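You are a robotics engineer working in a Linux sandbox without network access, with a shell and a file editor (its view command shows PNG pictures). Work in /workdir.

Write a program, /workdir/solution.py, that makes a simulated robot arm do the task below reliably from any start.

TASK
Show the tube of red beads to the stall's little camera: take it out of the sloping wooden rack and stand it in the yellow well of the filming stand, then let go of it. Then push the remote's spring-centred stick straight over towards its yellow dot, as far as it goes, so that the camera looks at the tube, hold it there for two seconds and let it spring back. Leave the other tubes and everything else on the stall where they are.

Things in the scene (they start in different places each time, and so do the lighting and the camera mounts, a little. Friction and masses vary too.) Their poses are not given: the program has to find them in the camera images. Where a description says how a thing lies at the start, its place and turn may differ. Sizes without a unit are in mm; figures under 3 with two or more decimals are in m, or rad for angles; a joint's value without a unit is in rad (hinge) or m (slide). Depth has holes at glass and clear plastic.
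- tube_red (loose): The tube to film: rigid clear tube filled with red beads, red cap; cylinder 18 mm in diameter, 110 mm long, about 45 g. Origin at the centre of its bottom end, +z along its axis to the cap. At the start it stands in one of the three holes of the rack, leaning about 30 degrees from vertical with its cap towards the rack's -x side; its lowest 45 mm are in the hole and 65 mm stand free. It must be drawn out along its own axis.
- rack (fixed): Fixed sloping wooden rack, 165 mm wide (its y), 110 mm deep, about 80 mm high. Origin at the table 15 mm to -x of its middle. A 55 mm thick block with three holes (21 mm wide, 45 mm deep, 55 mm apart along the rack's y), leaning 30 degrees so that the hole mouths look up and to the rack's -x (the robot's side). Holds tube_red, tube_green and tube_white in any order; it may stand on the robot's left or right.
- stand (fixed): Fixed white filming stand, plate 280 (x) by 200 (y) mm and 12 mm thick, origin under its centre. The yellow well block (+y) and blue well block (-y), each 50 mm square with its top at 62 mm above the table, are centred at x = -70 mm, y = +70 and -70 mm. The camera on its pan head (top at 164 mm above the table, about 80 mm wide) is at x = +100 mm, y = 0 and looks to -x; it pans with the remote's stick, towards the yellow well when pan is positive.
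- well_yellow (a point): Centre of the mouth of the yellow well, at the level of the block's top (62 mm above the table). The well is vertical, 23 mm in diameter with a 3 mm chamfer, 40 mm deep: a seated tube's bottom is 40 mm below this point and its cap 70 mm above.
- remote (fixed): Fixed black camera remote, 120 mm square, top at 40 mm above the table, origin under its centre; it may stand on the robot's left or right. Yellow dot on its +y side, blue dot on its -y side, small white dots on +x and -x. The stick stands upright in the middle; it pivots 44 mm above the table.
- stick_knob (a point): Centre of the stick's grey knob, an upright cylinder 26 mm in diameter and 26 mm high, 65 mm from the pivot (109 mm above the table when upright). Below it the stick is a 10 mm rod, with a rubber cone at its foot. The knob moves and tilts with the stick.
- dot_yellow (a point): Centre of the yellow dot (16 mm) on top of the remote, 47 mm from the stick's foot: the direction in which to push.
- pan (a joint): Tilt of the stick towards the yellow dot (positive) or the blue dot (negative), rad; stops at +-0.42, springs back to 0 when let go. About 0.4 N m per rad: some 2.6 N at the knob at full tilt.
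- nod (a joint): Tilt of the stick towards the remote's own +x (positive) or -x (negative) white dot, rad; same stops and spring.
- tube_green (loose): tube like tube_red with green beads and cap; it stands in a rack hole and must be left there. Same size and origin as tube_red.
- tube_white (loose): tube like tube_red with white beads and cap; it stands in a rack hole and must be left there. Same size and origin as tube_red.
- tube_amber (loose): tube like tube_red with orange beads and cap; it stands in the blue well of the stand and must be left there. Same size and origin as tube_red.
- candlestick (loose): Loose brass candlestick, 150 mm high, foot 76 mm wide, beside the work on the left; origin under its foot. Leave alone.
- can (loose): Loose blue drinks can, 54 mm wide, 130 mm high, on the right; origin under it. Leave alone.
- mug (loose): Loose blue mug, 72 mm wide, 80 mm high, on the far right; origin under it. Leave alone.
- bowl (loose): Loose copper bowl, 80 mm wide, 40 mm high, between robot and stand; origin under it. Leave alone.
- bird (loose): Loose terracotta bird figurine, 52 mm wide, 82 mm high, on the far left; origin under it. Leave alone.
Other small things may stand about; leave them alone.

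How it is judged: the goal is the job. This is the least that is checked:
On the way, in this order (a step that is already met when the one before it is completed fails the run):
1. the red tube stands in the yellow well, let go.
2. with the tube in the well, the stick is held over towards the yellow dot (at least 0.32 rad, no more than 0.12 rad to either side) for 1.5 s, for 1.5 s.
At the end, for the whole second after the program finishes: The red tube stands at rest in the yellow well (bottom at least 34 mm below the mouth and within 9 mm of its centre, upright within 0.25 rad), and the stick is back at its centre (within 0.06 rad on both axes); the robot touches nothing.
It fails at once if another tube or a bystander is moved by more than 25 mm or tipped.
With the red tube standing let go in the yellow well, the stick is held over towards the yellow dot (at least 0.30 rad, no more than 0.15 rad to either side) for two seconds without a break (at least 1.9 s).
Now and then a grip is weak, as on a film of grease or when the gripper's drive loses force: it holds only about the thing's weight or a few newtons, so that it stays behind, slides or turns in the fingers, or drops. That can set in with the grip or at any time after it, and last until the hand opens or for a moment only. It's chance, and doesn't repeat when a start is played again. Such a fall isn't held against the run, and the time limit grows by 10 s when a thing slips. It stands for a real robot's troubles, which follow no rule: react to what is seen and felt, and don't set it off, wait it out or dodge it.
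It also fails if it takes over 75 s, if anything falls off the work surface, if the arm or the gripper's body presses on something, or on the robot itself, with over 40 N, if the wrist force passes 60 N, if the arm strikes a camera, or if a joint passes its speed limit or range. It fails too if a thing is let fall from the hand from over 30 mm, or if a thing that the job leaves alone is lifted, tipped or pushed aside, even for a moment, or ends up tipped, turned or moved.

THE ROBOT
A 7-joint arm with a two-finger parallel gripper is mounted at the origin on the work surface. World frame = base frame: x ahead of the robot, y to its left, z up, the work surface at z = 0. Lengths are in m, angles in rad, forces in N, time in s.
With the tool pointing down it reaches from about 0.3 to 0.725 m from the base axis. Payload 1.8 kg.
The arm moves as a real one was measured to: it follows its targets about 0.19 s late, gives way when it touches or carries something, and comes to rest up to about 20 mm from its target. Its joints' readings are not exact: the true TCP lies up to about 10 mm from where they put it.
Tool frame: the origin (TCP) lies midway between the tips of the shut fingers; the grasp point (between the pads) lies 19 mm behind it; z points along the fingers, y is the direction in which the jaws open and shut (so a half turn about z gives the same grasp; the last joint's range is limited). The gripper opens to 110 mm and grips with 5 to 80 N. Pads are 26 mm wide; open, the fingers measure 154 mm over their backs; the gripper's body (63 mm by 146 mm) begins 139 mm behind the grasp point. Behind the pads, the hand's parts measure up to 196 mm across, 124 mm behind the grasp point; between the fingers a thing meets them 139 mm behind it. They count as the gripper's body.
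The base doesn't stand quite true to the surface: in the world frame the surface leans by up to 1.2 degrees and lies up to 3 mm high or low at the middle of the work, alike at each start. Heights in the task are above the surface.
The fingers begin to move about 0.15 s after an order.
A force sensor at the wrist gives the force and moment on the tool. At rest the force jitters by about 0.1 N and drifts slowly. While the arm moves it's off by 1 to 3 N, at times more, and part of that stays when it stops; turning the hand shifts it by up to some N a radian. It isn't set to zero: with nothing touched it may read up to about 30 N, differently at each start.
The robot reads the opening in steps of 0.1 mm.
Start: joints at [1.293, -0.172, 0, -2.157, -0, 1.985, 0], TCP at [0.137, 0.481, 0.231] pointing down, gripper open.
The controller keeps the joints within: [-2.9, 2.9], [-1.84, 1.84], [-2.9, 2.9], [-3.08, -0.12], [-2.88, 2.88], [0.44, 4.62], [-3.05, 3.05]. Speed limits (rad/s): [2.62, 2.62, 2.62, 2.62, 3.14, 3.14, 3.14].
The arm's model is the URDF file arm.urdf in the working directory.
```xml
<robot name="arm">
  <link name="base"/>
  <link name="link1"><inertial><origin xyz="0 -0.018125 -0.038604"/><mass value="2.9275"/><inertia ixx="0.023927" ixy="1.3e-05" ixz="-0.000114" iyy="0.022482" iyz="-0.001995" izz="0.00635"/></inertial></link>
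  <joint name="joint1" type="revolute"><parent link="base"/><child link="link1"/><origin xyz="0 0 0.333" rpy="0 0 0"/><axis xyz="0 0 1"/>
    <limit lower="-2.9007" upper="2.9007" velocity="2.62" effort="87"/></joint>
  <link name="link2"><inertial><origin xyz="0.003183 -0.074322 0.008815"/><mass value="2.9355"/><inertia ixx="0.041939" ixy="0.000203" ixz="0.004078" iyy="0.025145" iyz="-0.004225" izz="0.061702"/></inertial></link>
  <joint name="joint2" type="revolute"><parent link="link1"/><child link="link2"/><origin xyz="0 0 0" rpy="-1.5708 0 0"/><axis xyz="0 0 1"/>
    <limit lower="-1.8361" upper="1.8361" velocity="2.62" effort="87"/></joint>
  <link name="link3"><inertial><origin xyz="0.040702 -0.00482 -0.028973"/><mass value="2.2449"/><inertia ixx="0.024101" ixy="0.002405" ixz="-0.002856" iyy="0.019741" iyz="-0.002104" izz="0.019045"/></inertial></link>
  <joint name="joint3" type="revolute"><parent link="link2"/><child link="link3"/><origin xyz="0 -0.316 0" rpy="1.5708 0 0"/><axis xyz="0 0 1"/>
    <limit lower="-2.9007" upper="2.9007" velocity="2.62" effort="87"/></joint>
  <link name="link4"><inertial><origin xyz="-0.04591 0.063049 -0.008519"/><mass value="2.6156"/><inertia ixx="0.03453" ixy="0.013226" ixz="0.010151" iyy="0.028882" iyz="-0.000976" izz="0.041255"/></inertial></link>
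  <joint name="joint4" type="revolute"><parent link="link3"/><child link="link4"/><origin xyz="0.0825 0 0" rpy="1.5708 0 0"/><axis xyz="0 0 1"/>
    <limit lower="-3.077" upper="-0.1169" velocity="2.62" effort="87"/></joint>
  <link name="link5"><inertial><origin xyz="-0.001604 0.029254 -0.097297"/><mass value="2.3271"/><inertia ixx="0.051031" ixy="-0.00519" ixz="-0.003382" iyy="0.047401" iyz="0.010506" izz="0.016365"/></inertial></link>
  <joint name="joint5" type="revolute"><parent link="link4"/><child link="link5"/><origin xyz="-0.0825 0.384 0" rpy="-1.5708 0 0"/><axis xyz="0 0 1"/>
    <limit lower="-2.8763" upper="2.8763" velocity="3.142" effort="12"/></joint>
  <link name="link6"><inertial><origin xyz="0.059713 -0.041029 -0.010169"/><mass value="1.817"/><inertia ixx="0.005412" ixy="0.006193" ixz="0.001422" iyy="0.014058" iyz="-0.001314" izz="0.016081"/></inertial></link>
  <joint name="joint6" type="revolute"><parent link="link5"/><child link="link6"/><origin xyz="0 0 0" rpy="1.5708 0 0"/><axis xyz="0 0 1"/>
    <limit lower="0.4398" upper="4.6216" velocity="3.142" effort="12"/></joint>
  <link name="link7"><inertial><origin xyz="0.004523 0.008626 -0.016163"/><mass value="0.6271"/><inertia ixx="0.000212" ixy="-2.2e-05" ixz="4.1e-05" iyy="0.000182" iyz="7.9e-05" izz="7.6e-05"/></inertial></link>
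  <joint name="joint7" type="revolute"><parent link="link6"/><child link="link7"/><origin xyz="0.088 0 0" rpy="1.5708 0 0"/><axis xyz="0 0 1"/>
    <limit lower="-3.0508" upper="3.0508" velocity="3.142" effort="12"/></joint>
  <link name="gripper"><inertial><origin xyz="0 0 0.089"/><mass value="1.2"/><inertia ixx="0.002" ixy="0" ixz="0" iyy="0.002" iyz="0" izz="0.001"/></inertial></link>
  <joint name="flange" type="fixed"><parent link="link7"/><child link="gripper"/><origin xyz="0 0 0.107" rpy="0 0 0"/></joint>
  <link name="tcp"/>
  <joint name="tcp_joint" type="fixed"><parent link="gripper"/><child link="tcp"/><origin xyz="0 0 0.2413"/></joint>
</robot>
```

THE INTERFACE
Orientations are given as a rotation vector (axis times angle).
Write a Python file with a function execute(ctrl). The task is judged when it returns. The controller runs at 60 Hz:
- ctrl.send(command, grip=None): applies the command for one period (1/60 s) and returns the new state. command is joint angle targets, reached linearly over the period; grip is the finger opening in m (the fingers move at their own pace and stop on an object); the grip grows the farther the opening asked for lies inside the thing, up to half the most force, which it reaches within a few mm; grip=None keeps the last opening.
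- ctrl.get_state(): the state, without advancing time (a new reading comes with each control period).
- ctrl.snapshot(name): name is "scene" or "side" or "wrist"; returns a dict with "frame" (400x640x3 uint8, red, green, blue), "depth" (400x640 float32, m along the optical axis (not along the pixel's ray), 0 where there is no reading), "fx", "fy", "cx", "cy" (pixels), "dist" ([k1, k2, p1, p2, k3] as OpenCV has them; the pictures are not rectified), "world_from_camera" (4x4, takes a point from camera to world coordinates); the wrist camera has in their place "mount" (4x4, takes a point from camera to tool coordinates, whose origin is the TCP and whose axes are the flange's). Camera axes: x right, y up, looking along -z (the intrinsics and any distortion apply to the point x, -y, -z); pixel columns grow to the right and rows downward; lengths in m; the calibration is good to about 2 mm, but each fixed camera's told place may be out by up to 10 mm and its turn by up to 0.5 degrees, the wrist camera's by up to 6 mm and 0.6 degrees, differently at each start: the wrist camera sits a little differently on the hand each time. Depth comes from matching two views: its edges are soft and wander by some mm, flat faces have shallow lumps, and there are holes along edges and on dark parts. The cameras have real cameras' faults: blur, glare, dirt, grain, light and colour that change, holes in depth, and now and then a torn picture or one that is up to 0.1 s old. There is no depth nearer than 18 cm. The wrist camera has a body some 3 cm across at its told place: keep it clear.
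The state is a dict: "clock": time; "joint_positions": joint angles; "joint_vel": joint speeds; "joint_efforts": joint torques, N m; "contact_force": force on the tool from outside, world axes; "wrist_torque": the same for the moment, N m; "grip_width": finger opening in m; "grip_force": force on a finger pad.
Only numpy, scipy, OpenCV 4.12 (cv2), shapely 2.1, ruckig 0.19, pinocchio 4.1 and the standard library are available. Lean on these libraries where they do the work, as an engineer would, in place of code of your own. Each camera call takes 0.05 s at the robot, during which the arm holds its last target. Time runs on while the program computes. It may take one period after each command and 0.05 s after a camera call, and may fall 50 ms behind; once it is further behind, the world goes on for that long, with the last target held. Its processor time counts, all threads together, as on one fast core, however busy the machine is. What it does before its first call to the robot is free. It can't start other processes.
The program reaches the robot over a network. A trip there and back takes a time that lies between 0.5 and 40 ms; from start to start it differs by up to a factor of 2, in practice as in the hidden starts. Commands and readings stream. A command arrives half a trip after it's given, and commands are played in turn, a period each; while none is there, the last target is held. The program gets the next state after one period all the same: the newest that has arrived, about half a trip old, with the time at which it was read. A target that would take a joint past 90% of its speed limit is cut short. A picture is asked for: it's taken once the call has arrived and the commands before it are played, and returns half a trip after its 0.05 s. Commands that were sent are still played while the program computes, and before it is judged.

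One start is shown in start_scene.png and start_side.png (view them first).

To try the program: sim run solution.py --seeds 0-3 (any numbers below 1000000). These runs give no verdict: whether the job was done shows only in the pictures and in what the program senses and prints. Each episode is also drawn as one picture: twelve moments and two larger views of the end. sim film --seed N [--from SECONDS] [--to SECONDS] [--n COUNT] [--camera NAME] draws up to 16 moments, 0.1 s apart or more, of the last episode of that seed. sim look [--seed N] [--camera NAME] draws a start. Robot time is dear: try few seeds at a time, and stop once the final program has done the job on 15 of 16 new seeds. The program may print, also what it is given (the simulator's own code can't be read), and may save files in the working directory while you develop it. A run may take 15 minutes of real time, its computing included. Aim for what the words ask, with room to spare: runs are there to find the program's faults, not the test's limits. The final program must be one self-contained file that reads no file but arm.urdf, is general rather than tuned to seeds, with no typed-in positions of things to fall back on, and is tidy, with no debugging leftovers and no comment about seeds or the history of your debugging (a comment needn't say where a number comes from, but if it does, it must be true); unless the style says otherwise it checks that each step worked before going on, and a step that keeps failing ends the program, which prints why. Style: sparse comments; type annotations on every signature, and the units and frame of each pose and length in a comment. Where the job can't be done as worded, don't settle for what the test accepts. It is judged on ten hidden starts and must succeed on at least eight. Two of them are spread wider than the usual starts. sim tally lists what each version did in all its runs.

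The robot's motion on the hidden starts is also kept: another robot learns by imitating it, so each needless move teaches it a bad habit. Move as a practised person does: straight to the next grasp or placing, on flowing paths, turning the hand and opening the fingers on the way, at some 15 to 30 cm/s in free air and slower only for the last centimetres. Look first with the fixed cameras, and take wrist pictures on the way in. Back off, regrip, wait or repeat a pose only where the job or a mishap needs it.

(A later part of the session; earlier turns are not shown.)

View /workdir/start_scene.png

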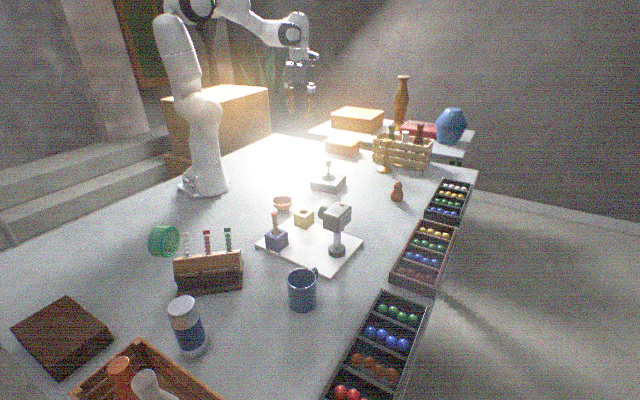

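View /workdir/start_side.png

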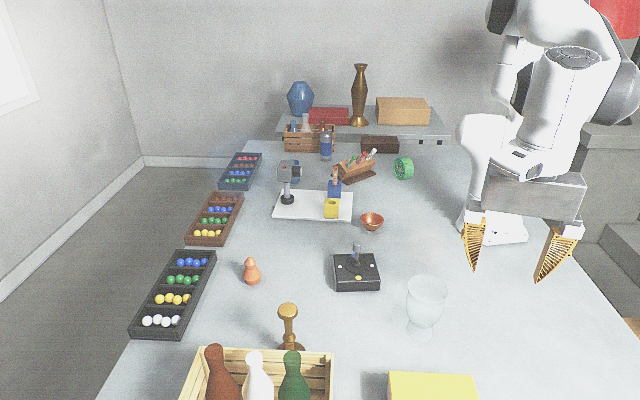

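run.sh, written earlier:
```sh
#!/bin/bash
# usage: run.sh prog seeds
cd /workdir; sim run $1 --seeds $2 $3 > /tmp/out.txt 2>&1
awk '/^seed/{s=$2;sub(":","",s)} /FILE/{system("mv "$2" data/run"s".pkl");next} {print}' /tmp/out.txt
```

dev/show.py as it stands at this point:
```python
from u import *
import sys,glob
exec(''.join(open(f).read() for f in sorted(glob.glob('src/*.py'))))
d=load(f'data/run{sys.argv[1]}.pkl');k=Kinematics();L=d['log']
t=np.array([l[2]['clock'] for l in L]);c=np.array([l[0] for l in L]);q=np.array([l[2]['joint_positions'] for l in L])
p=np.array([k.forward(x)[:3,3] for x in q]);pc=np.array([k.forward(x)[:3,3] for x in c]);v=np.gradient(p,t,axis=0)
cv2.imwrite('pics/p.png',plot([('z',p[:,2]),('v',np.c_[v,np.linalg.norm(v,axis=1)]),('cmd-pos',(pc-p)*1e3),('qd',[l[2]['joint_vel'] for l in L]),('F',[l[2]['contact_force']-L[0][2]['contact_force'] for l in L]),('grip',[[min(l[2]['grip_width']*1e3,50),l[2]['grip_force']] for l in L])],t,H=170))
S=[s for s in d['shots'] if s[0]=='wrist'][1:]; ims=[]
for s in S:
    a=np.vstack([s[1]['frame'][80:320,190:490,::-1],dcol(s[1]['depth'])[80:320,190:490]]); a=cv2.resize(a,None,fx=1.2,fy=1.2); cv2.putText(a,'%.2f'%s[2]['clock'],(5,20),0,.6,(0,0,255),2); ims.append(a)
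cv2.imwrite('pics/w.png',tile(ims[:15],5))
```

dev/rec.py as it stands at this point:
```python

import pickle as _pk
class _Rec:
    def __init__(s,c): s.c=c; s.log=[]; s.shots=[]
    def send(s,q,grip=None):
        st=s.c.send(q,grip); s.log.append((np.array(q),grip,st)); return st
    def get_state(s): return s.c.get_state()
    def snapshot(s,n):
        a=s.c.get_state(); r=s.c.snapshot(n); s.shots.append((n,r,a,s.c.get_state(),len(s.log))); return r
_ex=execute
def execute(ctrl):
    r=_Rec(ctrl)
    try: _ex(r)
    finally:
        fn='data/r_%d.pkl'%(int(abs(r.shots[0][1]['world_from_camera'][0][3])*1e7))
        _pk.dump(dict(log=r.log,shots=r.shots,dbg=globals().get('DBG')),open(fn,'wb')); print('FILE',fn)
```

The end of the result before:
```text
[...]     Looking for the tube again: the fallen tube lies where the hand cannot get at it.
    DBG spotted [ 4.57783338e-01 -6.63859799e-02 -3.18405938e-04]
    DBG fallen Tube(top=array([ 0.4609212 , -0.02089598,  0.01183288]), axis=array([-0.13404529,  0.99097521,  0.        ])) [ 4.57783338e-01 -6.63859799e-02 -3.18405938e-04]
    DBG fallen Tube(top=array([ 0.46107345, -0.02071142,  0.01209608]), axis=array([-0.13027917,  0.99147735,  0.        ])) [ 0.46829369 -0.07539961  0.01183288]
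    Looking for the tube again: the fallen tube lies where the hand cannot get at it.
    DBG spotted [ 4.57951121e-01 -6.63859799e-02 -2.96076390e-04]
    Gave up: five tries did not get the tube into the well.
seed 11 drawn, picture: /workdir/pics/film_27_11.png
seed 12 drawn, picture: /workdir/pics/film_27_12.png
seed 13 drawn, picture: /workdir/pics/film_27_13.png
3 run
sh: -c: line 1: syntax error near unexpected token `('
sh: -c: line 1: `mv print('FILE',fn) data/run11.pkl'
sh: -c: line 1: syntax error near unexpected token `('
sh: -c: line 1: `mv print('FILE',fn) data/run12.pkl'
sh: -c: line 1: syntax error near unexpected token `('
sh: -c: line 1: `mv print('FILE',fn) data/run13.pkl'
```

```bash
cd /workdir; ls -la data/r_*; rm data/r_*; sed -i 's/shots=r.shots,/shots=r.shots[:30],/' dev/rec.py; sed -i 's#/FILE/#/^ *FILE/#' dev/run.sh; python3 -c "
import cv2,numpy as np
cv2.imwrite('pics/w.png',np.vstack([cv2.imread(f'pics/film_27_{s}.png')[675:] for s in (11,12,13)]))"; cp pics/w.png pics/w2.png; python3 dev/show.py 9
```

View /workdir/pics/w2.png

View /workdir/pics/p.png

```text
-rw-r--r-- 1 agent agent 67108864 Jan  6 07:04 data/r_10031778.pkl
-rw-r--r-- 1 agent agent 67108864 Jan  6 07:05 data/r_9748573.pkl
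-rw-r--r-- 1 agent agent 67108864 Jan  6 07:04 data/r_9867760.pkl
```

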